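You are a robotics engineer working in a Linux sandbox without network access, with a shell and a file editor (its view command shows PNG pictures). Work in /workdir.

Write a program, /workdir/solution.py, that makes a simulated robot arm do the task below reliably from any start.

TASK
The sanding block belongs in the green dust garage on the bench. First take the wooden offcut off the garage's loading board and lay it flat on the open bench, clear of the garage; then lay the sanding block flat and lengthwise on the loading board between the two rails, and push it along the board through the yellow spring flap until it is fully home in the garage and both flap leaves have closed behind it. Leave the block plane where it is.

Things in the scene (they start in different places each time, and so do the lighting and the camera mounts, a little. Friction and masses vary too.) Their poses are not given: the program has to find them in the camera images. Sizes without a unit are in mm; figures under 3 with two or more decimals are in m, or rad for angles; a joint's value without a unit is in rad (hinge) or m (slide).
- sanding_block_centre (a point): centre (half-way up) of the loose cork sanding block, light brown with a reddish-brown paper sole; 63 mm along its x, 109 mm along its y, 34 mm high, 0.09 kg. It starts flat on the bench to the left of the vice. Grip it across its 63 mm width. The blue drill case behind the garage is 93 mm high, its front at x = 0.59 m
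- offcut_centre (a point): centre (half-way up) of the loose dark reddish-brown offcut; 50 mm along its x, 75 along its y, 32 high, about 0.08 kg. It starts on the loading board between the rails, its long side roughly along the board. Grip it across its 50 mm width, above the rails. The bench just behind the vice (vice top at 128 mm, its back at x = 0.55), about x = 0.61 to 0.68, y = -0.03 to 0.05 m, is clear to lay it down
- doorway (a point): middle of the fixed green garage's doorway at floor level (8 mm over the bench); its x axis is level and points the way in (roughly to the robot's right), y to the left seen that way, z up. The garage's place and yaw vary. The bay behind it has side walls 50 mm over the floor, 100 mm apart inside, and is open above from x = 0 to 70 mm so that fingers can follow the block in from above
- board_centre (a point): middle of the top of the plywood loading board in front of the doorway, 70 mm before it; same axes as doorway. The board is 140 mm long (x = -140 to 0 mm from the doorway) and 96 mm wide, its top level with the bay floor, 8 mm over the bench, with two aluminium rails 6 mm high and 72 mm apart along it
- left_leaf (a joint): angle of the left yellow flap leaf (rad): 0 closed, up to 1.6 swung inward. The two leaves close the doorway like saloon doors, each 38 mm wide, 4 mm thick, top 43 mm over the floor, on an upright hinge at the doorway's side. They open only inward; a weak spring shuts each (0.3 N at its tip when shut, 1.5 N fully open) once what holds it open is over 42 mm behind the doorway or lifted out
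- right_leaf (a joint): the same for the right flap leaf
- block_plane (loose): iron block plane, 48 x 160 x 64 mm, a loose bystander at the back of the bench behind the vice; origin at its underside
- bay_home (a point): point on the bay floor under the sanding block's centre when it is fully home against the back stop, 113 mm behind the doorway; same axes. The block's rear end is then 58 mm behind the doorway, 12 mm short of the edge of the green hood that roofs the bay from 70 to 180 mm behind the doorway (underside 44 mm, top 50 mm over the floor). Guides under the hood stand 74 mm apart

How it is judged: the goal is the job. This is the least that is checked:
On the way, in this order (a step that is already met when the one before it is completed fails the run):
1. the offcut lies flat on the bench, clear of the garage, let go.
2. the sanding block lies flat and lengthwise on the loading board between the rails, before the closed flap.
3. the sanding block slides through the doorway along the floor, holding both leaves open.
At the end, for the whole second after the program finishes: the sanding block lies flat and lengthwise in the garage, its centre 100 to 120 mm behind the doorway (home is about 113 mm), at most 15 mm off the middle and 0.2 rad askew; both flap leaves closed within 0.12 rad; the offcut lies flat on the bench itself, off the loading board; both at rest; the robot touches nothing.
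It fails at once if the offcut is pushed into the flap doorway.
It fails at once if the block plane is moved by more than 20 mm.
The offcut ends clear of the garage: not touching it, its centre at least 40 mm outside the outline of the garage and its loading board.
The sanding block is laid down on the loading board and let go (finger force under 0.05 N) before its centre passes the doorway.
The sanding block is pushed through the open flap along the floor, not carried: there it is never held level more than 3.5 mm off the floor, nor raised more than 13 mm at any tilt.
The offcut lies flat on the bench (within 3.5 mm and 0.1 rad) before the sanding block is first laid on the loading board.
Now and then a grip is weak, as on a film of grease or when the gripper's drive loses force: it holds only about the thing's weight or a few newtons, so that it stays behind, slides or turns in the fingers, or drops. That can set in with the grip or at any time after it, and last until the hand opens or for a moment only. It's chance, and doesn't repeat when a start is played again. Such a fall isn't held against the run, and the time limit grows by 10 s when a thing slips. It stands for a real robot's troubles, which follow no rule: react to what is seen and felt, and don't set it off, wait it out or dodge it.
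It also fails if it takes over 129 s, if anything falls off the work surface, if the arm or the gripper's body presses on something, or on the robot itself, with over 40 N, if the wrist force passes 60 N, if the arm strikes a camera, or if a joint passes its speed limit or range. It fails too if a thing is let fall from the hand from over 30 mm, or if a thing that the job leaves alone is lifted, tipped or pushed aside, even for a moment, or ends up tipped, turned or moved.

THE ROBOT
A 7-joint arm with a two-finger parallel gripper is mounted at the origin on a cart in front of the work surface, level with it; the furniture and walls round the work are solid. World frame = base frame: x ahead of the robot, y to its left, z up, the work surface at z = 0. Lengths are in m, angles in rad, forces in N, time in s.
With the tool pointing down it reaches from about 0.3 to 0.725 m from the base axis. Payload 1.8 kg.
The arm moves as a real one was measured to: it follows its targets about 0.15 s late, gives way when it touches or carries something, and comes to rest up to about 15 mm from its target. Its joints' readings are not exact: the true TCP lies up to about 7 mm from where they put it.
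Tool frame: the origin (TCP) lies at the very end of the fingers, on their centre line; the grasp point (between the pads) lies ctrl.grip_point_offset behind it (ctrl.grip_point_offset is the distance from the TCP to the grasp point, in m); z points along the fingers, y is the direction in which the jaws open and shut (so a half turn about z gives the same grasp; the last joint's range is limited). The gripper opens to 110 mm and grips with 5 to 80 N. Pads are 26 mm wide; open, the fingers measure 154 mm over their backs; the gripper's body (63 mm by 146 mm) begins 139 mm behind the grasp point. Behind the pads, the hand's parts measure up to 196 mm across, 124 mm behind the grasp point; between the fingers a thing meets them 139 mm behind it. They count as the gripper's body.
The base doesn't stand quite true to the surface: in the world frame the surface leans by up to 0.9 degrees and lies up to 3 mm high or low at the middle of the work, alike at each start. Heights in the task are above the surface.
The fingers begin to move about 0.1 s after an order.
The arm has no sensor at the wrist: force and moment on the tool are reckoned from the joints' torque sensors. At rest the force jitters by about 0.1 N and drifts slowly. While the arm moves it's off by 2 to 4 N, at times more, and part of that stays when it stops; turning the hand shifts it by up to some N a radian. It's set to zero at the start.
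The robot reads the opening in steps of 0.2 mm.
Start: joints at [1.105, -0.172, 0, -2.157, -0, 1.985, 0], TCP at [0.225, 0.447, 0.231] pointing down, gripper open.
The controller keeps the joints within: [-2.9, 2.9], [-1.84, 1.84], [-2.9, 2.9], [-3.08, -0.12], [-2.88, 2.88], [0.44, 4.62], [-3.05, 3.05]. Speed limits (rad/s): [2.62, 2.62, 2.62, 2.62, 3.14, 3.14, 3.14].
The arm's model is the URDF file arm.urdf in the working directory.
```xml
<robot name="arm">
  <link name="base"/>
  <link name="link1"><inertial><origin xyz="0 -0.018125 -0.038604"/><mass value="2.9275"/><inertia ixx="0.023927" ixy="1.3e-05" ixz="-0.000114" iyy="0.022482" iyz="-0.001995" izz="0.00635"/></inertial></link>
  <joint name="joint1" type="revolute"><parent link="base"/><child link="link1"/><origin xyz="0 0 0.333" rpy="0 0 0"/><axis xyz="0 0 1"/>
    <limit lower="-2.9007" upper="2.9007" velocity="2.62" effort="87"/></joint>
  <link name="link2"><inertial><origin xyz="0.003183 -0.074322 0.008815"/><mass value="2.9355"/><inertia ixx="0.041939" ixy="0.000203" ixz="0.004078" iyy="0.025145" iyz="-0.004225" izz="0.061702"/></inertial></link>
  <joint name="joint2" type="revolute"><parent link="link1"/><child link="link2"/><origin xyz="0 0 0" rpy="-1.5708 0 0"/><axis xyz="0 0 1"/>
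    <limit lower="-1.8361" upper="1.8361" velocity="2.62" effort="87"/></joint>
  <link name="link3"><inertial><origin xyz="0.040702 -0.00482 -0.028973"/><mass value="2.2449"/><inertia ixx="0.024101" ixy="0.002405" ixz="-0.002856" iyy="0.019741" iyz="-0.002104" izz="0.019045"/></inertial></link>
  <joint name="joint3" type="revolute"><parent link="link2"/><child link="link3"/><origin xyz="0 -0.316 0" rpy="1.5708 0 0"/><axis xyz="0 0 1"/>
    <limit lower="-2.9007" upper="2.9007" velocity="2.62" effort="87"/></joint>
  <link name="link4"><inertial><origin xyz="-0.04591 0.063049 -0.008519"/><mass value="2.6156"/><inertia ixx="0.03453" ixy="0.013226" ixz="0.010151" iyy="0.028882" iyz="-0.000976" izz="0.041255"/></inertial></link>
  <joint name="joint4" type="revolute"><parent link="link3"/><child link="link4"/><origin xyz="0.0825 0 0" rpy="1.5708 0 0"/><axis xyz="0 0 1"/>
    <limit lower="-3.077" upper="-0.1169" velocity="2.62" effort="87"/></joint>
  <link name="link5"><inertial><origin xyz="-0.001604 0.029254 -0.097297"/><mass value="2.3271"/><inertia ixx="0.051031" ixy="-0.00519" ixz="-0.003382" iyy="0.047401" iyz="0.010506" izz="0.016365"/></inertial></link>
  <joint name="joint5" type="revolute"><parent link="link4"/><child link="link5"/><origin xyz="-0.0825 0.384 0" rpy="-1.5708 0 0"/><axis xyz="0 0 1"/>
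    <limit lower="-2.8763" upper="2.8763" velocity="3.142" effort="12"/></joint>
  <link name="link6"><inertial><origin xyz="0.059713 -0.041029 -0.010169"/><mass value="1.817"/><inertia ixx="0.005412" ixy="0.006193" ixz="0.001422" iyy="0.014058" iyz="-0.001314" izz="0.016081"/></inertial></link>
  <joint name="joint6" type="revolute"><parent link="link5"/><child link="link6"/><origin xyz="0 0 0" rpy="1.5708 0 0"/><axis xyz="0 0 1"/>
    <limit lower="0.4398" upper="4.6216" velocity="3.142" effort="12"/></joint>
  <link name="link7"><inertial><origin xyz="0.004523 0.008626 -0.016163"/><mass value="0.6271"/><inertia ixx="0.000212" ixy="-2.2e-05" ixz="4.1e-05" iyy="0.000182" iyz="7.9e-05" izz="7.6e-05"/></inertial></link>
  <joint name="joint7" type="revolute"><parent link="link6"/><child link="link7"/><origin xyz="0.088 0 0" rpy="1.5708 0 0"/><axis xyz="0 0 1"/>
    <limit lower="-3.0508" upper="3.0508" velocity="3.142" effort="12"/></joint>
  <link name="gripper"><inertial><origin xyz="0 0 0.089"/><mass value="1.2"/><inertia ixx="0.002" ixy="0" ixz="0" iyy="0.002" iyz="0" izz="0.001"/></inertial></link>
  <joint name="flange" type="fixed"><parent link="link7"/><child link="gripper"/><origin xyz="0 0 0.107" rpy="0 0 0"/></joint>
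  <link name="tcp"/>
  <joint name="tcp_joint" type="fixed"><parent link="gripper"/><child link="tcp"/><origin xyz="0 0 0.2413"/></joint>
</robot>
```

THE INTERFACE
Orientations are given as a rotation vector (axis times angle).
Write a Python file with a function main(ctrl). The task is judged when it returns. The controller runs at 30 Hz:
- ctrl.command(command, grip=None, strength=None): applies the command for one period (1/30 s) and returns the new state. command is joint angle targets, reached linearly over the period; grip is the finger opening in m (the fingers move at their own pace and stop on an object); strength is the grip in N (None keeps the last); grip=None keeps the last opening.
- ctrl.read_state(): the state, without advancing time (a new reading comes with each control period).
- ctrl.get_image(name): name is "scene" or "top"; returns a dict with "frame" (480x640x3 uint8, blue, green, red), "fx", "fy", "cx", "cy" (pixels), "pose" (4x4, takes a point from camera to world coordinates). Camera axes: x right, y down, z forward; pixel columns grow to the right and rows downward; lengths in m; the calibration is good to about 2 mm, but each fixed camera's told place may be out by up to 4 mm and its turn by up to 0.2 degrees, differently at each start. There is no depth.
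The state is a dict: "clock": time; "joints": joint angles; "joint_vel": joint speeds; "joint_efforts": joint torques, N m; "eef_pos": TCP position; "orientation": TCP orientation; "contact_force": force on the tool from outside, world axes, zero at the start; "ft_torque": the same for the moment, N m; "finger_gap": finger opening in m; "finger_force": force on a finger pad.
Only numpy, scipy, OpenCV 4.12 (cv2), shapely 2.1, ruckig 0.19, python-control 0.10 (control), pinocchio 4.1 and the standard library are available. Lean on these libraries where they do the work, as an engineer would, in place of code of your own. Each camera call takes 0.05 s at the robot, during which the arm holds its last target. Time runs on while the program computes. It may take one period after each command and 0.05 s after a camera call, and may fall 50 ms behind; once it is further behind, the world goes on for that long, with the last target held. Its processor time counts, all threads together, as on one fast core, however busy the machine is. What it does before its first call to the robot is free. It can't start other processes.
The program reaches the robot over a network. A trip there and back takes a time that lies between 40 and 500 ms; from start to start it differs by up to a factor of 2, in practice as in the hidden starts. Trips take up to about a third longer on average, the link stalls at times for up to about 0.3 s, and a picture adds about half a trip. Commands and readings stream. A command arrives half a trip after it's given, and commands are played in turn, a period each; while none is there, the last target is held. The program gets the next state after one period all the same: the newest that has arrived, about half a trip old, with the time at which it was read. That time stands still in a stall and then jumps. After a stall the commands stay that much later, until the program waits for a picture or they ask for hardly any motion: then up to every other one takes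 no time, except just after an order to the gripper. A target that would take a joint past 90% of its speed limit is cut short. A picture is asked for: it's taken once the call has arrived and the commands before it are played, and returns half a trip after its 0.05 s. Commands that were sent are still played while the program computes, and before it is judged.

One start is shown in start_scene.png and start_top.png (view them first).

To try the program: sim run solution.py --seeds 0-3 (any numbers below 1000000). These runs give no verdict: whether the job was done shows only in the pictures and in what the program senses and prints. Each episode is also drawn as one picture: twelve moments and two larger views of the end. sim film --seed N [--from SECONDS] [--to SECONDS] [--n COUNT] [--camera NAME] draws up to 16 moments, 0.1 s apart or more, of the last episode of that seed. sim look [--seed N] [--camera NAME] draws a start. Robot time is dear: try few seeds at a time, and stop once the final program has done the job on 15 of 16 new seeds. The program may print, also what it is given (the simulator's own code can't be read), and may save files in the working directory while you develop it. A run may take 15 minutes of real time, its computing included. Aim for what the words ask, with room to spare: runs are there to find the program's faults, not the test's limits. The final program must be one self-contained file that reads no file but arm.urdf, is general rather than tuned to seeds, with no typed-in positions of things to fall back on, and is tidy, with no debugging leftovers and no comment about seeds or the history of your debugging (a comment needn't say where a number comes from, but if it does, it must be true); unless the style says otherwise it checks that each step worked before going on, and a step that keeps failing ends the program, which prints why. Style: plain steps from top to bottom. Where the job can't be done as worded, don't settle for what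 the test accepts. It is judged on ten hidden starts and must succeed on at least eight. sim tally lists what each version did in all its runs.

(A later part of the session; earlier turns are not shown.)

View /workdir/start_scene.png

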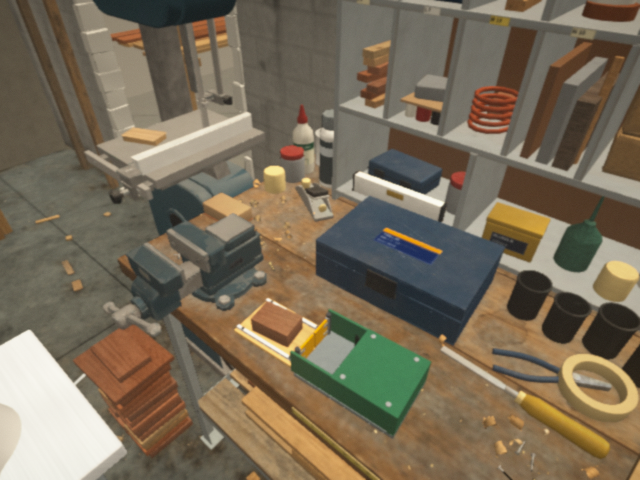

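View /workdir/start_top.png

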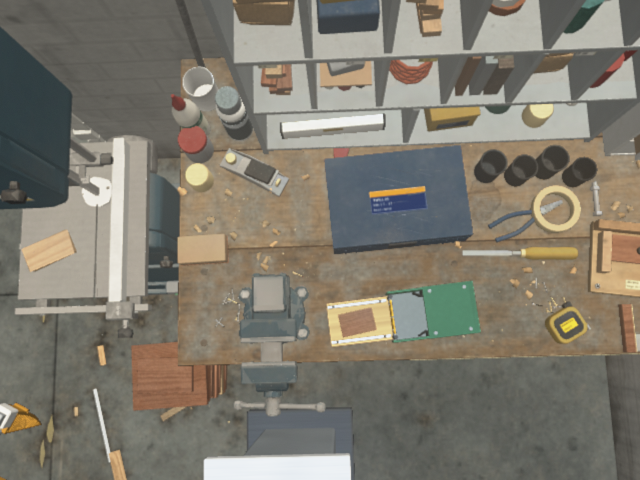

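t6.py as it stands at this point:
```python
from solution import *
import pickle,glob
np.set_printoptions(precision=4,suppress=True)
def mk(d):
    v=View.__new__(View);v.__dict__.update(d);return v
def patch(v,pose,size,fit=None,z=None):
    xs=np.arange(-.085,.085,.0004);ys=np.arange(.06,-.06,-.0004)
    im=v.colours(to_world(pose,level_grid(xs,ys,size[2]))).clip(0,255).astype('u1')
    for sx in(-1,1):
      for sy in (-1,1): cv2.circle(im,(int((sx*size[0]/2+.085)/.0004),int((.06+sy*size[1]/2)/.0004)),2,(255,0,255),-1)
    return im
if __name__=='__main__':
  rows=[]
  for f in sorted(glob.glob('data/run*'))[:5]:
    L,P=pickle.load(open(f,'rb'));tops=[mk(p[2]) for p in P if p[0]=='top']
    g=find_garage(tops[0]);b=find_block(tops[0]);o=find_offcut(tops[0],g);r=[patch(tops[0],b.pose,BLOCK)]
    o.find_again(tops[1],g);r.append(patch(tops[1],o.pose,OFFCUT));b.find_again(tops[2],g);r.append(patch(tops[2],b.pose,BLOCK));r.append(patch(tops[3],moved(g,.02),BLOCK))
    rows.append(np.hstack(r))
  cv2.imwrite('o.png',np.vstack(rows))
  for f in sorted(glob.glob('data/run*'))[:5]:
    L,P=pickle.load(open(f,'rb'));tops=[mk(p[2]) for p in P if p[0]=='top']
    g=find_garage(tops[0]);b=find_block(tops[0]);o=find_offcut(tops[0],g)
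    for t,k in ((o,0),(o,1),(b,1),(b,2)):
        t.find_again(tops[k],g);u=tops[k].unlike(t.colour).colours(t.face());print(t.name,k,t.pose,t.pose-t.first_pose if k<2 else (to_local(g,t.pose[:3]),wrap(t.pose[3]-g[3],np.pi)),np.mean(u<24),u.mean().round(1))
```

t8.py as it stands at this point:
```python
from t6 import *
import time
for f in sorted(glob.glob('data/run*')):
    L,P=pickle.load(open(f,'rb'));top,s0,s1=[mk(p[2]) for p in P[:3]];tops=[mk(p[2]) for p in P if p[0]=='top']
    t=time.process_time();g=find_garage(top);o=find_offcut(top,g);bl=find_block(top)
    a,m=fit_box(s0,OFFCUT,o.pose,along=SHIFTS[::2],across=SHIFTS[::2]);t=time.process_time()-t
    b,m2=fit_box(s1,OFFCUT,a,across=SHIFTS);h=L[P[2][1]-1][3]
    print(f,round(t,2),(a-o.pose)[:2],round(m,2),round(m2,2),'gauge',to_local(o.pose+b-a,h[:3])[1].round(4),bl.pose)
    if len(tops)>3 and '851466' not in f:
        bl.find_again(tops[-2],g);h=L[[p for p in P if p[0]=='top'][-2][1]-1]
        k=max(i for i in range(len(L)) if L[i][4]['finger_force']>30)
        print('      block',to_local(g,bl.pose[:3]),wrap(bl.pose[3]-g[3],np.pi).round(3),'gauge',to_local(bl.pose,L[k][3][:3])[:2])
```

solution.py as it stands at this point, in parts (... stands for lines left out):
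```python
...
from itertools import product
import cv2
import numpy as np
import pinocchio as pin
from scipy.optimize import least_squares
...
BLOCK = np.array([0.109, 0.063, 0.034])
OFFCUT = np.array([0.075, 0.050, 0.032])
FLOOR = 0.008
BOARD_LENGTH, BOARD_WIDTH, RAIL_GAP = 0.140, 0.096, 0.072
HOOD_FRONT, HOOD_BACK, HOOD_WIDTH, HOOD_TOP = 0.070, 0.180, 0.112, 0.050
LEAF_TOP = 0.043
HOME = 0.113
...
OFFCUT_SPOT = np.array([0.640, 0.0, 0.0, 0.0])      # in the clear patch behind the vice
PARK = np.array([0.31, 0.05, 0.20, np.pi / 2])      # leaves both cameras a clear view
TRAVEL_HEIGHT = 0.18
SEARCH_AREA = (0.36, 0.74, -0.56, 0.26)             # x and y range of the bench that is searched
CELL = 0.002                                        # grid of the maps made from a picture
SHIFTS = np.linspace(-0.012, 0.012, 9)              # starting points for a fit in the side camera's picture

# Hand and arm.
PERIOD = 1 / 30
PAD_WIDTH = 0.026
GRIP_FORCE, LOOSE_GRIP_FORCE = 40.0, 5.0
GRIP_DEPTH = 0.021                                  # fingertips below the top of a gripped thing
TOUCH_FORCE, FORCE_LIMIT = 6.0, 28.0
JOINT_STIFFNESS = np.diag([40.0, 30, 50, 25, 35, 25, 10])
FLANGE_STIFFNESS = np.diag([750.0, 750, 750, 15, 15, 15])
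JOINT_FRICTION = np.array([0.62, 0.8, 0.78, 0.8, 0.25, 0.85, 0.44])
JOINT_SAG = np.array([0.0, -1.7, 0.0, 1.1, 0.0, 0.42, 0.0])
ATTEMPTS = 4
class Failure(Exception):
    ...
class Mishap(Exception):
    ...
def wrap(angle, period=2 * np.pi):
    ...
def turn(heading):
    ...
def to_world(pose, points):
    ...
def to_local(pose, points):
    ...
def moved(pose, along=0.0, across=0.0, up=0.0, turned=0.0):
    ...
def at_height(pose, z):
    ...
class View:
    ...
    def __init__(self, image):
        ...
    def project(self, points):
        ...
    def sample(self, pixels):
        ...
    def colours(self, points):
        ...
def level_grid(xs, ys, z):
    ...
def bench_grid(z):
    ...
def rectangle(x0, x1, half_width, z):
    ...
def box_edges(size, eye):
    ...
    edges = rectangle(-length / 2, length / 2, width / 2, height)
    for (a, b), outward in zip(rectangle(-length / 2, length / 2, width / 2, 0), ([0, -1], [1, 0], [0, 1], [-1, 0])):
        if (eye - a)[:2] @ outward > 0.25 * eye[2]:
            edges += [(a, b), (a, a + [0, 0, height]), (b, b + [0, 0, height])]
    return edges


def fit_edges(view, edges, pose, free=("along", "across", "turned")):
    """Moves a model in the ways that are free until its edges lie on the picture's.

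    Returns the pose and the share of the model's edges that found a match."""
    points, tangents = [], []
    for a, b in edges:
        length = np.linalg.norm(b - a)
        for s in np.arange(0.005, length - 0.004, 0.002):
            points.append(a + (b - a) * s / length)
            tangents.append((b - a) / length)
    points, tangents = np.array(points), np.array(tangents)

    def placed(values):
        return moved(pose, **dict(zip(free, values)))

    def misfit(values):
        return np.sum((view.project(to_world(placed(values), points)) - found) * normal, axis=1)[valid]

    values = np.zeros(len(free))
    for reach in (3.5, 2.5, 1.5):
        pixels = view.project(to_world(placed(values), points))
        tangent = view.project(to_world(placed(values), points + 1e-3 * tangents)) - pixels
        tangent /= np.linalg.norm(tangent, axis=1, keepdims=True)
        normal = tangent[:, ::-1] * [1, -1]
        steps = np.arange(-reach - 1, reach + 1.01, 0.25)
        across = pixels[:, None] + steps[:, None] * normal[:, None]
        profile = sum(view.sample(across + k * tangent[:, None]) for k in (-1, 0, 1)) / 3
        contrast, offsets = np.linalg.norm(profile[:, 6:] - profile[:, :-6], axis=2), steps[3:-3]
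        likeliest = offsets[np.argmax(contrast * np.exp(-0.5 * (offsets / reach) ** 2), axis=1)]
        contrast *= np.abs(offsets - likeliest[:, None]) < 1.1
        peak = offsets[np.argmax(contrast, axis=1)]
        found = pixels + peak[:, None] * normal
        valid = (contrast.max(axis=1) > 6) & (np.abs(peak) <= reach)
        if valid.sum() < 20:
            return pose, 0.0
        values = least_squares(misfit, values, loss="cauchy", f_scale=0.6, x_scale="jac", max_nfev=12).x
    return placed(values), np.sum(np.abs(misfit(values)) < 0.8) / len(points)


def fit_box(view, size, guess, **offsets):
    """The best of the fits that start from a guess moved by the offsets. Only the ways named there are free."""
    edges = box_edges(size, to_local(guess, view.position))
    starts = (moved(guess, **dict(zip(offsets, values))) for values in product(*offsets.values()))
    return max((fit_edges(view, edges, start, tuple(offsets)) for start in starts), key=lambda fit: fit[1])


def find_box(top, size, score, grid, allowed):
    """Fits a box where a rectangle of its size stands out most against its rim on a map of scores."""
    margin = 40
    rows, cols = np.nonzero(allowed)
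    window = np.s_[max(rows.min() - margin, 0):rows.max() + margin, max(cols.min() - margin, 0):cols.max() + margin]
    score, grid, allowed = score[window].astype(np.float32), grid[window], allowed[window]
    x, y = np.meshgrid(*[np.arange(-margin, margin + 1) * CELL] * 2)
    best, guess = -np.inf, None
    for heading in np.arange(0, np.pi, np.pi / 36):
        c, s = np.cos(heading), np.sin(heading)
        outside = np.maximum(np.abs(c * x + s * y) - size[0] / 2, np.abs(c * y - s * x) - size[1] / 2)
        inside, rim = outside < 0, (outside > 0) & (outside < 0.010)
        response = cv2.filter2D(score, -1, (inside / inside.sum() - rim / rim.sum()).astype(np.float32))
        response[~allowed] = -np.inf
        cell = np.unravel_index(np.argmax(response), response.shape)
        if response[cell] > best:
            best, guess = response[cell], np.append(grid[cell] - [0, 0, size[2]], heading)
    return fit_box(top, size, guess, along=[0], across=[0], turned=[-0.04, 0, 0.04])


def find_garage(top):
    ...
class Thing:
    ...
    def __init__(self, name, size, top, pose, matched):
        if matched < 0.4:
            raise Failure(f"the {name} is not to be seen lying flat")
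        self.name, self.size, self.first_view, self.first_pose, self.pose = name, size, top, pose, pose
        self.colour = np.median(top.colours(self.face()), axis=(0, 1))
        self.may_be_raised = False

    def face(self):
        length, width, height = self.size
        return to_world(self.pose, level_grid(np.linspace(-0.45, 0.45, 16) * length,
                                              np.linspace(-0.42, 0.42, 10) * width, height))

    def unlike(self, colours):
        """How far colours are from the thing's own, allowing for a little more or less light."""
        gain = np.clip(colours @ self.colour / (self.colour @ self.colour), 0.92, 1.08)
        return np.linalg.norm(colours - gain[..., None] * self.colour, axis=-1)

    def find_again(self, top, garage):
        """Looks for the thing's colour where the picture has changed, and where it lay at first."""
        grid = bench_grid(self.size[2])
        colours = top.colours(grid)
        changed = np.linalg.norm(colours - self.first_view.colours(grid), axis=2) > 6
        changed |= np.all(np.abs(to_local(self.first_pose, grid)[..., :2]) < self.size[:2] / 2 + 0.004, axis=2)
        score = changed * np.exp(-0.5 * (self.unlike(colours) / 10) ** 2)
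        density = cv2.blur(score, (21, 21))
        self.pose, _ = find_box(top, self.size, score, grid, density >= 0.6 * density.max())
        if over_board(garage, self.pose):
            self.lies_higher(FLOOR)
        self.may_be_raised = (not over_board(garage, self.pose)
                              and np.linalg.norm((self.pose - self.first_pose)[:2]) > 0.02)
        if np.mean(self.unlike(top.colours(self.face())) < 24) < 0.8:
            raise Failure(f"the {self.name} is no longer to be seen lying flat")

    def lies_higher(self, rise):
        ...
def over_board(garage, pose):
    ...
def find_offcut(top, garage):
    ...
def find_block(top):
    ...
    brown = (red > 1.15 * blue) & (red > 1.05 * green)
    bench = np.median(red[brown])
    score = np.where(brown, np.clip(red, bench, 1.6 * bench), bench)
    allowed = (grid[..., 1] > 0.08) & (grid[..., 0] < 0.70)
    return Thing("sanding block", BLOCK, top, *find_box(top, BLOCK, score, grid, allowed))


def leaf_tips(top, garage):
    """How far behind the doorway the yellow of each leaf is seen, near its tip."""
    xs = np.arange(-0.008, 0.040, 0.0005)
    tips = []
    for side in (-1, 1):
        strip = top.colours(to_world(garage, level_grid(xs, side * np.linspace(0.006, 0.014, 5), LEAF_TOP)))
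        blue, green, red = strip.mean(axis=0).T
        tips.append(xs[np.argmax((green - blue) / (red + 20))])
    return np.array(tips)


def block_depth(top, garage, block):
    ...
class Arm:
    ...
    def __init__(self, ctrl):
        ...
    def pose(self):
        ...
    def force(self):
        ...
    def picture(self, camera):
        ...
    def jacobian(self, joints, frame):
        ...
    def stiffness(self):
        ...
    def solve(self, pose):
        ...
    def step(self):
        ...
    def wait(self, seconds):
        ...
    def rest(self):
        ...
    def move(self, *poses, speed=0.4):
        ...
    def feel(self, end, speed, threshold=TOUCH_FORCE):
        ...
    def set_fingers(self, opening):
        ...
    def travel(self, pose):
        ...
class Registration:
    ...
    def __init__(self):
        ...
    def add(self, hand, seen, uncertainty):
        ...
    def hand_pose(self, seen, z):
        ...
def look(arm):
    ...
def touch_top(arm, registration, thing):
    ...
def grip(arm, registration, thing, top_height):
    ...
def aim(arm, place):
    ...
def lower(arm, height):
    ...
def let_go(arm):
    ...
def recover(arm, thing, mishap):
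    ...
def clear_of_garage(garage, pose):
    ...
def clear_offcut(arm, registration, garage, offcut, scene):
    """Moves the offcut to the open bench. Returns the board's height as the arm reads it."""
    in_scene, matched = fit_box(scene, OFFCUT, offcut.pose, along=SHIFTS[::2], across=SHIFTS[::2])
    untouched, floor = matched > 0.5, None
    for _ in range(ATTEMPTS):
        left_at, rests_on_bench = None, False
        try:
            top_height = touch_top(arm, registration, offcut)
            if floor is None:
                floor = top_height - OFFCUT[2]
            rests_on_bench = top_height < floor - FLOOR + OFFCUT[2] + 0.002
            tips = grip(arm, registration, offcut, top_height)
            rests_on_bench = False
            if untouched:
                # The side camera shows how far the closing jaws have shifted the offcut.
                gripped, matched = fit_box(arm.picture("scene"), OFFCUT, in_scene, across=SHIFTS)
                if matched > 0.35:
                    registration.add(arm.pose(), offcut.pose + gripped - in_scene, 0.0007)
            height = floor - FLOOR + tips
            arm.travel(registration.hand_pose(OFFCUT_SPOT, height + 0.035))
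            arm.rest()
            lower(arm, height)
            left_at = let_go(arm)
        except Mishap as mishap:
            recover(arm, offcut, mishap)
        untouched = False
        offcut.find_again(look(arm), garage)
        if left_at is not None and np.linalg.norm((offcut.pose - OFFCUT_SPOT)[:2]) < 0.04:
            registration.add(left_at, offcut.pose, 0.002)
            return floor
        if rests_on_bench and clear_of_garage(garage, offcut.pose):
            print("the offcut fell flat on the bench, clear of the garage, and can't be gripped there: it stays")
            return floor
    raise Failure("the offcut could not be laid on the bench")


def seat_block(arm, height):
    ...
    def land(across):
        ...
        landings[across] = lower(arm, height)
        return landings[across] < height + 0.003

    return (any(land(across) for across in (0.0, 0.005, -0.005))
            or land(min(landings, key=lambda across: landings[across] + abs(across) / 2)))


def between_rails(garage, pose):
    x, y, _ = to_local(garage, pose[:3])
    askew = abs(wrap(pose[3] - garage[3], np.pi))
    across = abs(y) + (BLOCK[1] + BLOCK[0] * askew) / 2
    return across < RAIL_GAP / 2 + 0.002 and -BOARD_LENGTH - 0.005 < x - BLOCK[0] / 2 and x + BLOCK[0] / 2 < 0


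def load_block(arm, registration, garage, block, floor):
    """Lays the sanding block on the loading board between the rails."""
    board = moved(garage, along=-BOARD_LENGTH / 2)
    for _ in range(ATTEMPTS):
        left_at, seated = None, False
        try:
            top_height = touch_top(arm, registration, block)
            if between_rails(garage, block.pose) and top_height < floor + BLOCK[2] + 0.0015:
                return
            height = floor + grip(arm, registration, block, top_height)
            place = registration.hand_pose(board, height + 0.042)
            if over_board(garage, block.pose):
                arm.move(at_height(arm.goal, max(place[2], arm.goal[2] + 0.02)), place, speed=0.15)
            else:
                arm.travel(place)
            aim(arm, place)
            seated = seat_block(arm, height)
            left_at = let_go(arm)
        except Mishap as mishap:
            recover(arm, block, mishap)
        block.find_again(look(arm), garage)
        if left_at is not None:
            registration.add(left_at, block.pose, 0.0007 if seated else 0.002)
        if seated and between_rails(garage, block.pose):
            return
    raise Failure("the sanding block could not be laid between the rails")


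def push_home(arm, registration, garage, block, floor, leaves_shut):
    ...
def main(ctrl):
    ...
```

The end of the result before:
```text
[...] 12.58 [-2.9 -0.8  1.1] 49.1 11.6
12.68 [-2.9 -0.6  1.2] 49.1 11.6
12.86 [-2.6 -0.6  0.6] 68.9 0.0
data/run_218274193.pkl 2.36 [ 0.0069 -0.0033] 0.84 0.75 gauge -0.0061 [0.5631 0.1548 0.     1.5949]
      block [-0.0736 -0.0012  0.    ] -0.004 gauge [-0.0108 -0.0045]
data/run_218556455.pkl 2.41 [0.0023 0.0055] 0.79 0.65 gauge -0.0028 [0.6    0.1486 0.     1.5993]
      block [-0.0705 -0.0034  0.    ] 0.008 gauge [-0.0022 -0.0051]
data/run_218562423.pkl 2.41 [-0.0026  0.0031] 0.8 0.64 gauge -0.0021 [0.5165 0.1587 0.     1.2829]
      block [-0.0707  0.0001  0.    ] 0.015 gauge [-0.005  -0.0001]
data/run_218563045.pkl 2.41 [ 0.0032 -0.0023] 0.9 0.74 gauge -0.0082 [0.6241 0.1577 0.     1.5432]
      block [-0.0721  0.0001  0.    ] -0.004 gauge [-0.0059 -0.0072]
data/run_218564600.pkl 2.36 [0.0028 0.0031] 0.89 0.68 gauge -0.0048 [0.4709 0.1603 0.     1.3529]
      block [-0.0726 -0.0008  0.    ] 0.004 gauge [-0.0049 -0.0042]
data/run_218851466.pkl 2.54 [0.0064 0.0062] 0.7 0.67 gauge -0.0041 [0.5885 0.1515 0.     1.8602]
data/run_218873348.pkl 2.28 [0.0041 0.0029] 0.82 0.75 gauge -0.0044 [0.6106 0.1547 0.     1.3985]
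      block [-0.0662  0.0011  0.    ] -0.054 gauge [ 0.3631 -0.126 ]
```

```bash
cd /workdir; python3 - <<'E'
s=open('solution.py').read()
def rep(a,b):
    global s
    assert s.count(a)==1,a
    s=s.replace(a,b)
def between(a,b,new):
    global s
    i=s.index(a);j=s.index(b,i);s=s[:i]+new+s[j:]
rep('''free=("along", "across", "turned")):
    """Moves a model in the ways that are free until its edges lie on the picture's.
''','''free=("along", "across", "turned"), colour=None):
    """Moves a model in the ways that are free until its edges lie on the picture's, those of `colour` if given.
''')
rep('''        likeliest = offsets[np.argmax(contrast * np.exp(-0.5 * (offsets / reach) ** 2), axis=1)]
''','''        likelihood = contrast * np.exp(-0.5 * (offsets / reach) ** 2)
        if colour is not None:
            unlike = np.linalg.norm(profile - colour, axis=2)
            likelihood *= np.exp(-np.minimum(unlike[:, 6:], unlike[:, :-6]) / 25)
        likeliest = offsets[np.argmax(likelihood, axis=1)]
''')
between("def fit_box(","def find_box(",'''def best_fit(view, edges, guess, colour=None, **offsets):
    """The best of the fits that start from a guess moved by the offsets. Only the ways named there are free."""
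    starts = (moved(guess, **dict(zip(offsets, values))) for values in product(*offsets.values()))
    return max((fit_edges(view, edges, start, tuple(offsets), colour) for start in starts), key=lambda fit: fit[1])


def face_points(pose, size):
    """Points spread over the top of a box."""
    return to_world(pose, level_grid(np.linspace(-0.45, 0.45, 16) * size[0],
                                     np.linspace(-0.42, 0.42, 10) * size[1], size[2]))


def face_colour(view, pose, size):
    return np.median(view.colours(face_points(pose, size)), axis=(0, 1))


''')
rep("return fit_box(top, size, guess, along=[0], across=[0], turned=[-0.04, 0, 0.04])",'''return best_fit(top, box_edges(size, to_local(guess, top.position)), guess, face_colour(top, guess, size),
                    along=[0], across=[0], turned=[-0.04, 0, 0.04])''')
rep("np.median(top.colours(self.face()), axis=(0, 1))","face_colour(top, pose, size)")
between("    def face(self)","    def unlike(","")
rep("top.colours(self.face())","top.colours(face_points(self.pose, self.size))")
rep('''def leaf_tips(''','''def offcut_shift(before, after, pose):
    """How far the closing jaws shifted the offcut sideways, from two side views of the end they leave in sight."""
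    eye = to_local(pose, before.position)
    edges, shifts, end = box_edges(OFFCUT, eye), np.linspace(-0.012, 0.012, 9), np.sign(eye[0])
    pose, matched = best_fit(before, edges, pose, along=shifts[::2], across=shifts[::2])
    edges = [[np.array([end * max(end * x, 0.008), y, z]) for x, y, z in edge]
             for edge in edges if max(end * corner[0] for corner in edge) > 0]
    first, matched_before = best_fit(before, edges, pose, across=[0])
    last, matched_after = best_fit(after, edges, first, across=shifts)
    return to_local(first, last[:3])[1] if matched > 0.5 and matched_after > 0.6 * matched_before else None


def leaf_tips(''')
between("SHIFTS = ","\n# Hand and arm","")
between("    in_scene, matched = ","    for _ in range(ATTEMPTS):\n        left_at, rests","    floor = None\n")
rep("    for _ in range(ATTEMPTS):\n        left_at, rests","    for _ in range(ATTEMPTS):\n        left_at, rests")
between("            if untouched:","            height = floor - FLOOR",'''            if over_board(garage, offcut.pose):
                shift = offcut_shift(scene, arm.picture("scene"), offcut.pose)
                if shift is not None:
                    registration.add(arm.pose(), moved(offcut.pose, across=shift), 0.0007)
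''')
rep("        untouched = False\n","")
rep('''it stays")
            return floor
''','''it stays")
            return floor
        scene = arm.picture("scene")
''')
open('solution.py','w').write(s)
d=open('dbg_tail.py').read().replace("'fit_box'","'best_fit'")
open('dbg_tail.py','w').write(d)
t=open('t8.py').read()
i=t.index("    a,m=fit_box");j=t.index("    if len(tops)")
t=t[:i]+"    sh=offcut_shift(s0,s1,o.pose);h=L[P[2][1]-1][3];print(f,round(time.process_time()-t,2),'gauge',to_local(moved(o.pose,across=sh),h[:3])[1].round(4),bl.pose,o.pose)\n"+t[j:]
t=t.replace("to_local(bl.pose,L[k][3][:3])[:2]","to_local(bl.pose,L[k][3][:3])[:2],'in offcut axes',((L[k][3]-bl.pose)[:3]@turn(o.pose[3]))[1].round(4))\n        o.find_again(tops[-2],g);print('      offcut',o.pose")
open('t8.py','w').write(t)
E
python3 t8.py
```

```text
data/run_218274193.pkl 2.76 gauge -0.0049 [0.5631 0.1547 0.     1.598 ] [ 0.4348 -0.1731  0.008   1.6489]
      block [-0.0737 -0.0012  0.    ] -0.003 gauge [-0.0108 -0.0045] in offcut axes -0.0048
      offcut [ 0.6372  0.01    0.     -0.007 ]
data/run_218556455.pkl 2.41 gauge -0.0023 [0.5998 0.1484 0.     1.6086] [ 0.4312 -0.2259  0.008   1.4776]
      block [-0.068   0.0017  0.    ] -0.029 gauge [ 0.0004 -0.    ] in offcut axes 0.0
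      offcut [ 0.6405  0.0015  0.     -0.0041]
data/run_218562423.pkl 2.55 gauge -0.001 [0.5164 0.1585 0.     1.2838] [ 0.449  -0.2363  0.008   1.3189]
      block [-0.0707  0.0028  0.    ] 0.007 gauge [-0.005   0.0026] in offcut axes 0.0017
      offcut [0.6393 0.0054 0.     0.0031]
data/run_218563045.pkl 2.53 gauge -0.0075 [0.6241 0.1577 0.     1.5464] [ 0.461  -0.2175  0.008   1.3545]
      block [-0.0706  0.0028  0.    ] -0.007 gauge [-0.0044 -0.0046] in offcut axes -0.005
      offcut [0.6378 0.0057 0.     0.0113]
data/run_218564600.pkl 2.81 gauge -0.0047 [0.4709 0.1603 0.     1.3534] [ 0.4578 -0.1778  0.008   1.3631]
      block [-0.0725  0.0025  0.    ] 0.006 gauge [-0.0048 -0.001 ] in offcut axes -0.0017
      offcut [ 0.6405  0.0038  0.     -0.0077]
data/run_218851466.pkl 2.75 gauge -0.0039 [0.5885 0.1514 0.     1.8597] [ 0.4487 -0.2489  0.008   1.4866]
data/run_218873348.pkl 2.83 gauge -0.0039 [0.6104 0.1544 0.     1.3911] [ 0.4553 -0.1819  0.008   1.6183]
      block [-0.0621  0.0036  0.    ] -0.037 gauge [ 0.365  -0.1293] in offcut axes -0.1811
      offcut [ 0.6378  0.0048  0.     -0.0181]
```

```bash
cd /workdir; cat > t9.py <<'E'
from t6 import *
np.set_printoptions(precision=0,linewidth=250,suppress=True)
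for f in sorted(glob.glob('data/run*'))[1:4]:
    L,P=pickle.load(open(f,'rb'));tops=[mk(p[2]) for p in P if p[0]=='top'];g=find_garage(tops[0])
    ys=np.r_[np.arange(-40,-25.),np.arange(26,41.)]
    c=tops[2].colours(to_world(g,level_grid(np.linspace(-.11,-.03,40),ys/1e3,.034))).mean(1)
    print(ys);print(c.T)
    b=find_block(tops[0]);c=tops[0].colours(to_world(b.pose,level_grid(np.linspace(-.04,.04,40),ys/1e3,.034))).mean(1);print(c.T[2])
E
python3 t9.py
```

```text
[-40. -39. -38. -37. -36. -35. -34. -33. -32. -31. -30. -29. -28. -27. -26.  26.  27.  28.  29.  30.  31.  32.  33.  34.  35.  36.  37.  38.  39.  40.]
[[228. 238. 238. 229. 203. 166. 137. 123. 116. 111. 116. 123. 129. 131. 131. 127. 125. 124. 122. 123. 126. 133. 149. 169. 194. 218. 235. 240. 234. 217.]
 [225. 230. 231. 226. 213. 195. 181. 170. 157. 147. 147. 155. 162. 165. 165. 160. 158. 157. 158. 163. 172. 183. 194. 201. 208. 218. 228. 232. 228. 220.]
 [223. 226. 226. 224. 221. 216. 213. 206. 192. 180. 179. 187. 194. 198. 198. 192. 190. 188. 190. 196. 206. 216. 223. 221. 219. 220. 225. 226. 225. 224.]]
[159. 157. 156. 155. 157. 159. 160. 160. 160. 164. 173. 182. 189. 193. 194. 202. 201. 195. 180. 158. 135. 118. 113. 117. 125. 132. 136. 138. 138. 137.]
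[-40. -39. -38. -37. -36. -35. -34. -33. -32. -31. -30. -29. -28. -27. -26.  26.  27.  28.  29.  30.  31.  32.  33.  34.  35.  36.  37.  38.  39.  40.]
[[230. 232. 225. 209. 187. 169. 160. 149. 129. 109. 103. 111. 124. 132. 135. 132. 132. 130. 128. 125. 125. 134. 155. 182. 207. 226. 233. 229. 217. 197.]
 [224. 225. 223. 221. 220. 219. 218. 204. 176. 145. 133. 142. 157. 167. 170. 166. 166. 165. 164. 163. 164. 172. 185. 200. 212. 222. 226. 225. 222. 219.]
 [219. 220. 222. 226. 231. 235. 237. 227. 203. 174. 161. 170. 186. 196. 199. 197. 197. 195. 194. 192. 192. 195. 202. 208. 213. 217. 220. 221. 223. 227.]]
[135. 136. 137. 138. 139. 139. 137. 135. 140. 155. 173. 188. 196. 199. 200. 201. 201. 198. 186. 169. 151. 139. 132. 130. 130. 131. 131. 131. 132. 132.]
[-40. -39. -38. -37. -36. -35. -34. -33. -32. -31. -30. -29. -28. -27. -26.  26.  27.  28.  29.  30.  31.  32.  33.  34.  35.  36.  37.  38.  39.  40.]
[[226. 228. 222. 208. 183. 159. 144. 134. 119. 102.  96. 104. 117. 125. 126. 125. 125. 123. 122. 120. 122. 133. 154. 180. 205. 223. 229. 225. 212. 187.]
 [217. 218. 216. 212. 207. 202. 196. 185. 162. 135. 122. 128. 143. 151. 153. 152. 151. 150. 151. 152. 157. 166. 180. 193. 205. 215. 219. 217. 212. 204.]
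 [216. 217. 217. 217. 218. 219. 217. 208. 186. 158. 144. 151. 165. 174. 176. 175. 174. 173. 174. 175. 178. 185. 194. 202. 208. 215. 218. 217. 215. 213.]]
[136. 136. 136. 137. 138. 139. 140. 141. 143. 147. 156. 165. 173. 175. 177. 178. 180. 176. 167. 152. 131. 113. 105. 109. 115. 119. 123. 123. 123. 122.]
```

```bash
cd /workdir; python3 - <<'E'
s=open('solution.py').read()
def rep(a,b):
    global s
    assert s.count(a)==1,a
    s=s.replace(a,b)
def between(a,b,new):
    global s
    i=s.index(a);j=s.index(b,i);s=s[:i]+new+s[j:]
rep('''"turned"), colour=None):''','''"turned")):''')
rep(", those of `colour` if given.",".")
between("        likelihood = contrast","        contrast *= np.abs","        likeliest = offsets[np.argmax(contrast * np.exp(-0.5 * (offsets / reach) ** 2), axis=1)]\n")
rep("guess, colour=None, **offsets","guess, **offsets")
rep("tuple(offsets), colour)","tuple(offsets))")
between("def face_colour(","def find_box(","")
rep("face_colour(top, pose, size)","np.median(top.colours(face_points(pose, size)), axis=(0, 1))")
rep(" guess, face_colour(top, guess, size),\n"," guess,\n")
between("def between_rails(","def load_block(",'''def lengthwise_on_board(garage, pose):
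    """Whether the block is seen along the middle of the board. Only touch can tell if it is off the rails."""
    x, y, _ = to_local(garage, pose[:3])
    askew = abs(wrap(pose[3] - garage[3], np.pi))
    within_ends = -BOARD_LENGTH - 0.002 < x - BLOCK[0] / 2 and x + BLOCK[0] / 2 < 0
    return within_ends and abs(y) < (RAIL_GAP - BLOCK[1]) / 2 + 0.003 and askew < 0.12


''')
s=s.replace("between_rails","lengthwise_on_board")
rep("0.0007 if seated else 0.002","0.002")
open('solution.py','w').write(s)
d=open('dbg_tail.py').read().replace("between_rails","lengthwise_on_board")
open('dbg_tail.py','w').write(d)
E
python3 t8.py; rm -f data/lock*
cat >> drop_tail.py <<'E'
E
sed -i "s/    class C:/    if 'rail' in plan:\n        f=aim\n        globals()['aim']=lambda arm,place:f(arm,moved(place,across=plan['rail']))\n    if 'early' in plan:\n        f2=seat_block\n        globals()['seat_block']=lambda arm,h:f2(arm,h-.01)\n    class C:/" drop_tail.py
(cat solution.py dbg_tail.py; echo "PLANS=[{'rail':.007},{2:1.65},{1:1.5,'early':1}]"; cat drop_tail.py) > dbg.py; sim run dbg.py --seeds 8-10
```

```text
data/run_218274193.pkl 2.56 gauge -0.0049 [0.5631 0.1548 0.     1.5949] [ 0.4348 -0.1731  0.008   1.6489]
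      block [-0.0736 -0.0012  0.    ] -0.004 gauge [-0.0108 -0.0045] in offcut axes -0.0048
      offcut [ 0.6372  0.0098  0.     -0.0095]
data/run_218556455.pkl 2.6 gauge -0.0023 [0.6    0.1486 0.     1.5993] [ 0.4312 -0.2259  0.008   1.4776]
      block [-0.0705 -0.0034  0.    ] 0.008 gauge [-0.0022 -0.0051] in offcut axes -0.0053
      offcut [ 0.6405  0.0015  0.     -0.0031]
data/run_218562423.pkl 2.6 gauge -0.001 [0.5165 0.1587 0.     1.2829] [ 0.449  -0.2363  0.008   1.3189]
      block [-0.0707  0.0001  0.    ] 0.015 gauge [-0.005  -0.0001] in offcut axes -0.0009
      offcut [ 0.6392  0.0044  0.     -0.0049]
data/run_218563045.pkl 2.82 gauge -0.0075 [0.6241 0.1577 0.     1.5432] [ 0.461  -0.2175  0.008   1.3545]
      block [-0.0721  0.0001  0.    ] -0.004 gauge [-0.0059 -0.0072] in offcut axes -0.0078
      offcut [0.638  0.0036 0.     0.0497]
data/run_218564600.pkl 2.9 gauge -0.0047 [0.4709 0.1603 0.     1.3529] [ 0.4578 -0.1778  0.008   1.3631]
      block [-0.0726 -0.0008  0.    ] 0.004 gauge [-0.0049 -0.0042] in offcut axes -0.0049
      offcut [0.6405 0.0023 0.     0.02  ]
data/run_218851466.pkl 2.54 gauge -0.0039 [0.5885 0.1515 0.     1.8602] [ 0.4487 -0.2489  0.008   1.4833]
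data/run_218873348.pkl 2.88 gauge -0.0037 [0.6106 0.1547 0.     1.3985] [ 0.4553 -0.1818  0.008   1.6184]
      block [-0.0662  0.0011  0.    ] -0.054 gauge [ 0.3631 -0.126 ] in offcut axes -0.1832
      offcut [ 0.638   0.0049  0.     -0.02  ]
seed 8: ran (40.09 s, 1.0 s of it while the program computed)
  peaks (forces smoothed over 0.04 s; joint_speed as a share of its limit): {'wrist_N': 13.71, 'joint_speed': 0.62}
  printed:
    PLAN {2: 1.65}
    0.0-0.0 best_fit (array([ 435.1, -198.4,    8. , 1598.9]), 1.0)
    0.0-0.0 best_fit (array([ 480.2,  153. ,    0. , 1356.6]), 0.89)
    0.0-0.0 leaf_tips [-1.5 -1.5]
    5.7-7.7 feel (([ 435.1, -198.4,   18. , 1598.9]), ([-0.9, -0.6, 26.6, -1.4]), ([-0.9, -0.6, 26.1, -1.3]), ([-0.9,  2.3, 13.9]))
    9.2-11.0 feel (([ 435.1, -198.4,   23.6, 1598.9]), None, ([-1. , -0.8, -0.6, -1.4]), ([3.1, 0.4, 0.1]))
    11.0-12.0 set_fingers (47.9, 40.0, 0.46)
    12.0-12.0 best_fit (array([ 441.2, -196.7,    8. , 1598.9]), 0.88)
    12.0-12.0 best_fit (array([ 440.9, -196.7,    8. , 1598.9]), 0.77)
    12.0-12.0 best_fit (array([ 435.5, -196.8,    8. , 1598.9]), 0.74)
    12.0-12.0 add (array([ 4.9, -0.8, 15. , -1.3]), array([4.8, 0.1]))
    16.7-19.7 feel (([644.8,   0.1,  -1. ,   0. ]), ([ 1.6,  1.2, 13.5,  3.1]), ([ 1.8,  1.2, 13.2,  2.6]), ([-4.2,  5.9, 12.3]))
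    16.7-19.7 lower -2.5
    19.7-20.8 set_fingers (72.0, 0.0, 0.46)
    23.4-23.4 best_fit (array([642. ,   2.1,   0. , -19.1]), 0.8)
    23.4-23.4 add (array([ 4.6, -0.8, 12.5, 21.7]), array([ 4.8, -0.7]))
    23 s: the offcut lies on the bench
    26.4-28.5 feel (([ 485. ,  152.3,   12. , 1356.6]), ([ 0.3,  0.8, 26. ,  3.8]), ([ 0.5,  0.9, 25.6,  3.6]), ([-2.2,  0.1, 13. ]))
    28.5-28.5 lengthwise_on_board (array([-403. ,   69.6,   -8. ]), np.float64(-0.28685090163463656), np.False_)
    30.0-31.9 feel (([ 485. ,  152.3,   17. , 1356.6]), None, ([ 0.4,  0.9, -0.4,  3.6]), ([ 1.8,  0.7, -0.4]))
    31.9-32.7 set_fingers (61.3, 39.9, 0.46)
    DROP at [ 454.3  -76.5  180.  1551.3]
    35 s: sanding block: it slipped out of the fingers
    35.1-36.2 set_fingers (88.1, 0.0, 0.46)
    37.9-37.9 best_fit (array([ 421.6, -214.3,    0. , 2441.4]), 0.31)
    stopped: the sanding block is no longer to be seen lying flat
    data/run_219291216.pkl
seed 9: ran (70.51 s, 1.17 s of it while the program computed)
  peaks (forces smoothed over 0.04 s; joint_speed as a share of its limit): {'wrist_N': 27.36, 'joint_speed': 0.66}
  printed:
    PLAN {1: 1.5, 'early': 1}
    0.0-0.0 best_fit (array([ 458.4, -241.1,    8. , 1779.4]), 1.0)
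    0.0-0.0 best_fit (array([ 470.4,  156.2,    0. , 1221.5]), 1.0)
    0.0-0.0 leaf_tips [-2.5 -1.5]
    6.0-8.1 feel (([ 458.4, -241.1,   18. , 1779.4]), ([-1.2, -0.8, 26.3, -1.3]), ([-1.2, -0.8, 25.8, -1.3]), ([-3.5,  1.7, 12.8]))
    9.8-11.7 feel (([ 458.4, -241.1,   23.3, 1779.4]), None, ([-1.1, -1. , -0.8, -1.3]), ([-0.6, -0.3, -1.8]))
    11.7-12.7 set_fingers (47.9, 39.9, 0.59)
    12.7-12.7 best_fit (array([ 456.4, -238.7,    8. , 1779.4]), 0.86)
    12.7-12.7 best_fit (array([ 456.2, -238.8,    8. , 1779.4]), 0.77)
    12.7-12.7 best_fit (array([ 456.5, -238.7,    8. , 1779.4]), 0.76)
    12.7-12.7 add (array([-1.3, -1.1, 14.5, -1.3]), array([-1.5, -0.3]))
    DROP at [ 524.3 -153.   180.  1128.5]
    16 s: offcut: it slipped out of the fingers
    16.1-17.3 set_fingers (75.1, 0.0, 0.59)
    19.4-19.4 best_fit (array([ 561.8, -118.9,    0. ,  914.6]), 0.97)
    23.2-29.3 feel (([ 560.3, -119.2,   10. ,  914.6]), ([ 0.2, -1.1, 24.7,  2.9]), ([ 0.4, -1.2, 24.1,  2.5]), ([-3.8,  0.7, 15. ]))
    30.9-32.3 feel (([ 560.3, -119.2,   13.7,  914.6]), ([-17.1,  12.5,  33.1,   5.7]), ([-18.7,  13.8,  26.3,   6.9]), ([-13.7,  11.6,  15.3]))
    32 s: offcut: a finger came down on something
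    32.3-33.2 set_fingers (74.9, 5.7, 0.59)
    35.3-35.3 best_fit (array([ 562.4, -119.1,    0. ,  909.1]), 0.97)
    39.3-45.4 feel (([ 560.9, -119.4,   10. ,  909.1]), ([ 0.2, -1. , 24.6, -0.1]), ([ 0.4, -1. , 24.1, -0.1]), ([-2.5,  0.1, 17. ]))
    47.0-48.2 feel (([ 560.9, -119.4,   13.6,  909.1]), ([-17.6,  13.3,  33.4,   4.1]), ([-18.1,  14. ,  29.6,   4.9]), ([-12.9,  10.3,  16.6]))
    48 s: offcut: a finger came down on something
    48.2-49.2 set_fingers (74.9, 6.0, 0.59)
    51.4-51.4 best_fit (array([ 563.1, -119.1,    0. ,  908.2]), 1.0)
    55.3-61.5 feel (([ 561.6, -119.4,   10. ,  908.2]), ([ 0.4,  0.1, 24.6, -1.7]), ([ 0.7,  0. , 24. , -1.7]), ([-4.5, -0.8, 16.3]))
    63.1-64.4 feel (([ 561.6, -119.4,   13.6,  908.2]), ([-17.5,  14.3,  33.3,   3. ]), ([-18.6,  15.3,  27.9,   4. ]), ([-15.2,  10.9,  15.8]))
    64 s: offcut: a finger came down on something
    64.4-65.3 set_fingers (74.9, 6.0, 0.59)
    67.5-67.5 best_fit (array([ 563.6, -119.2,    0. ,  907. ]), 1.0)
    stopped: the offcut could not be laid on the bench
    data/run_219338101.pkl
seed 10: ran (62.73 s, 0.9 s of it while the program computed)
  peaks (forces smoothed over 0.04 s; joint_speed as a share of its limit): {'wrist_N': 17.03, 'joint_speed': 0.66}
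  printed:
    PLAN {'rail': 0.007}
    0.0-0.0 best_fit (array([ 462.7, -238.3,    8. , 1598.3]), 1.0)
    0.0-0.0 best_fit (array([ 542.6,  161.4,    0. , 1427.6]), 0.88)
    0.0-0.0 leaf_tips [-1.  -0.5]
    5.3-7.4 feel (([ 462.7, -238.3,   18. , 1598.3]), ([-1. , -0.9, 26.3, -1.2]), ([-1. , -0.9, 25.8, -1.2]), ([-2.9,  0.6, 13. ]))
    8.8-10.5 feel (([ 462.7, -238.3,   23.3, 1598.3]), None, ([-1. , -1.1, -0.8, -1.2]), ([-1.4,  0.6, -0.4]))
    10.5-11.4 set_fingers (47.9, 40.0, 0.32)
    11.4-11.4 best_fit (array([ 468. , -235.7,    8. , 1598.3]), 0.87)
    11.4-11.4 best_fit (array([ 468.3, -235.7,    8. , 1598.3]), 0.8)
    11.4-11.4 best_fit (array([ 464.1, -235.8,    8. , 1598.3]), 0.84)
    11.4-11.4 add (array([ 3.5, -1.1, 14.5, -1.1]), array([3.4, 0.1]))
    15.8-18.5 feel (([643.4,   0.1,  -1.5,   0. ]), ([ 1.2,  1. , 14. ,  3.5]), ([ 1.9,  1. , 13.8,  2.7]), ([-1.9,  0.3,  7.1]))
    15.8-18.5 lower -2.0
    18.5-19.2 set_fingers (72.0, 0.0, 0.32)
    21.9-21.9 best_fit (array([636.5,   6.5,   0. , -12. ]), 0.89)
    21.9-21.9 add (array([ 8.7, -5.3, 12.4, 14.7]), array([ 3.5, -4.8]))
    22 s: the offcut lies on the bench
    24.9-27.2 feel (([ 546.1,  156.6,   12. , 1427.6]), ([ 0.7,  1. , 25.1,  3.5]), ([ 0.6,  1. , 24.5,  3.3]), ([-3.8, -1.9, 16.3]))
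    27.2-27.2 lengthwise_on_board (array([-474.6,   43.7,   -8. ]), np.float64(-0.0600080419243092), np.False_)
    28.6-30.3 feel (([ 546.1,  156.6,   16.1, 1427.6]), None, ([ 0.3,  1. , -0.8,  3.2]), ([ 0.3, -1.6,  0.4]))
    30.3-31.0 set_fingers (61.3, 39.9, 0.32)
    34.8-35.9 feel (([ 468.9, -243. ,   57.6, 1487.6]), None, ([-1.2, -0.7, -1.1, -0.6]), ([ 0.3, -0.9,  0. ]))
    36.3-37.5 feel (([ 463.1, -241.7,   48.6, 1488.1]), None, ([-1.3, -0.9, -1.2, -1.8]), ([-1. ,  0.2, -0. ]))
    34.0-37.5 aim [ -0.   -0.1 -19.2  -1.2]
    37.5-39.6 feel (([ 463.1, -241.7,    8.6, 1488.1]), ([-0.8, -1.2, 17.9, -1.4]), ([-0.7, -1.2, 17.8, -1.4]), ([-3.1,  0.6, 13.8]))
    37.5-39.6 lower 1.9
    39.6-40.4 set_fingers (85.0, 0.0, 0.32)
    42.8-42.8 best_fit (array([ 460. , -235.6,    0. , 1463.4]), 0.63)
    42.8-42.8 add (array([ 2.9, -7.9, 18.7, 23.5]), array([ 3.5, -4.8]))
    42.8-42.8 lengthwise_on_board (array([-72.8,  -5.9,   0. ]), np.float64(-0.024130454576364535), np.True_)
    43 s: the sanding block lies between the rails
    45.8-47.9 feel (([ 475.6, -162. ,   26.3, 1487.6]), None, ([-0.8, -1.6, -0.7, -1.1]), ([-1.8, -0.3,  0.8]))
    47.9-54.7 feel (([ 460.5, -343.1,   26.3, 1487.6]), None, ([ 0.4,  3.2,  0. , -4.7]), ([-1.9,  0.4,  0.3]))
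    54.7-57.7 feel (([ 457.7, -376. ,   26.3, 1487.6]), ([-0.2, 14.8,  0.6,  1.2]), ([-0.2, 14.8,  0.6,  2.8]), ([-0.1,  7.5,  1.3]))
    60.9-60.9 leaf_tips [-1.  -0.5]
    61 s: the sanding block is home, 115 mm in, and the flap is shut
    data/run_219338534.pkl
seed 8 drawn, picture: /workdir/pics/film_13_8.png
seed 9 drawn, picture: /workdir/pics/film_13_9.png
seed 10 drawn, picture: /workdir/pics/film_13_10.png
3 run
```

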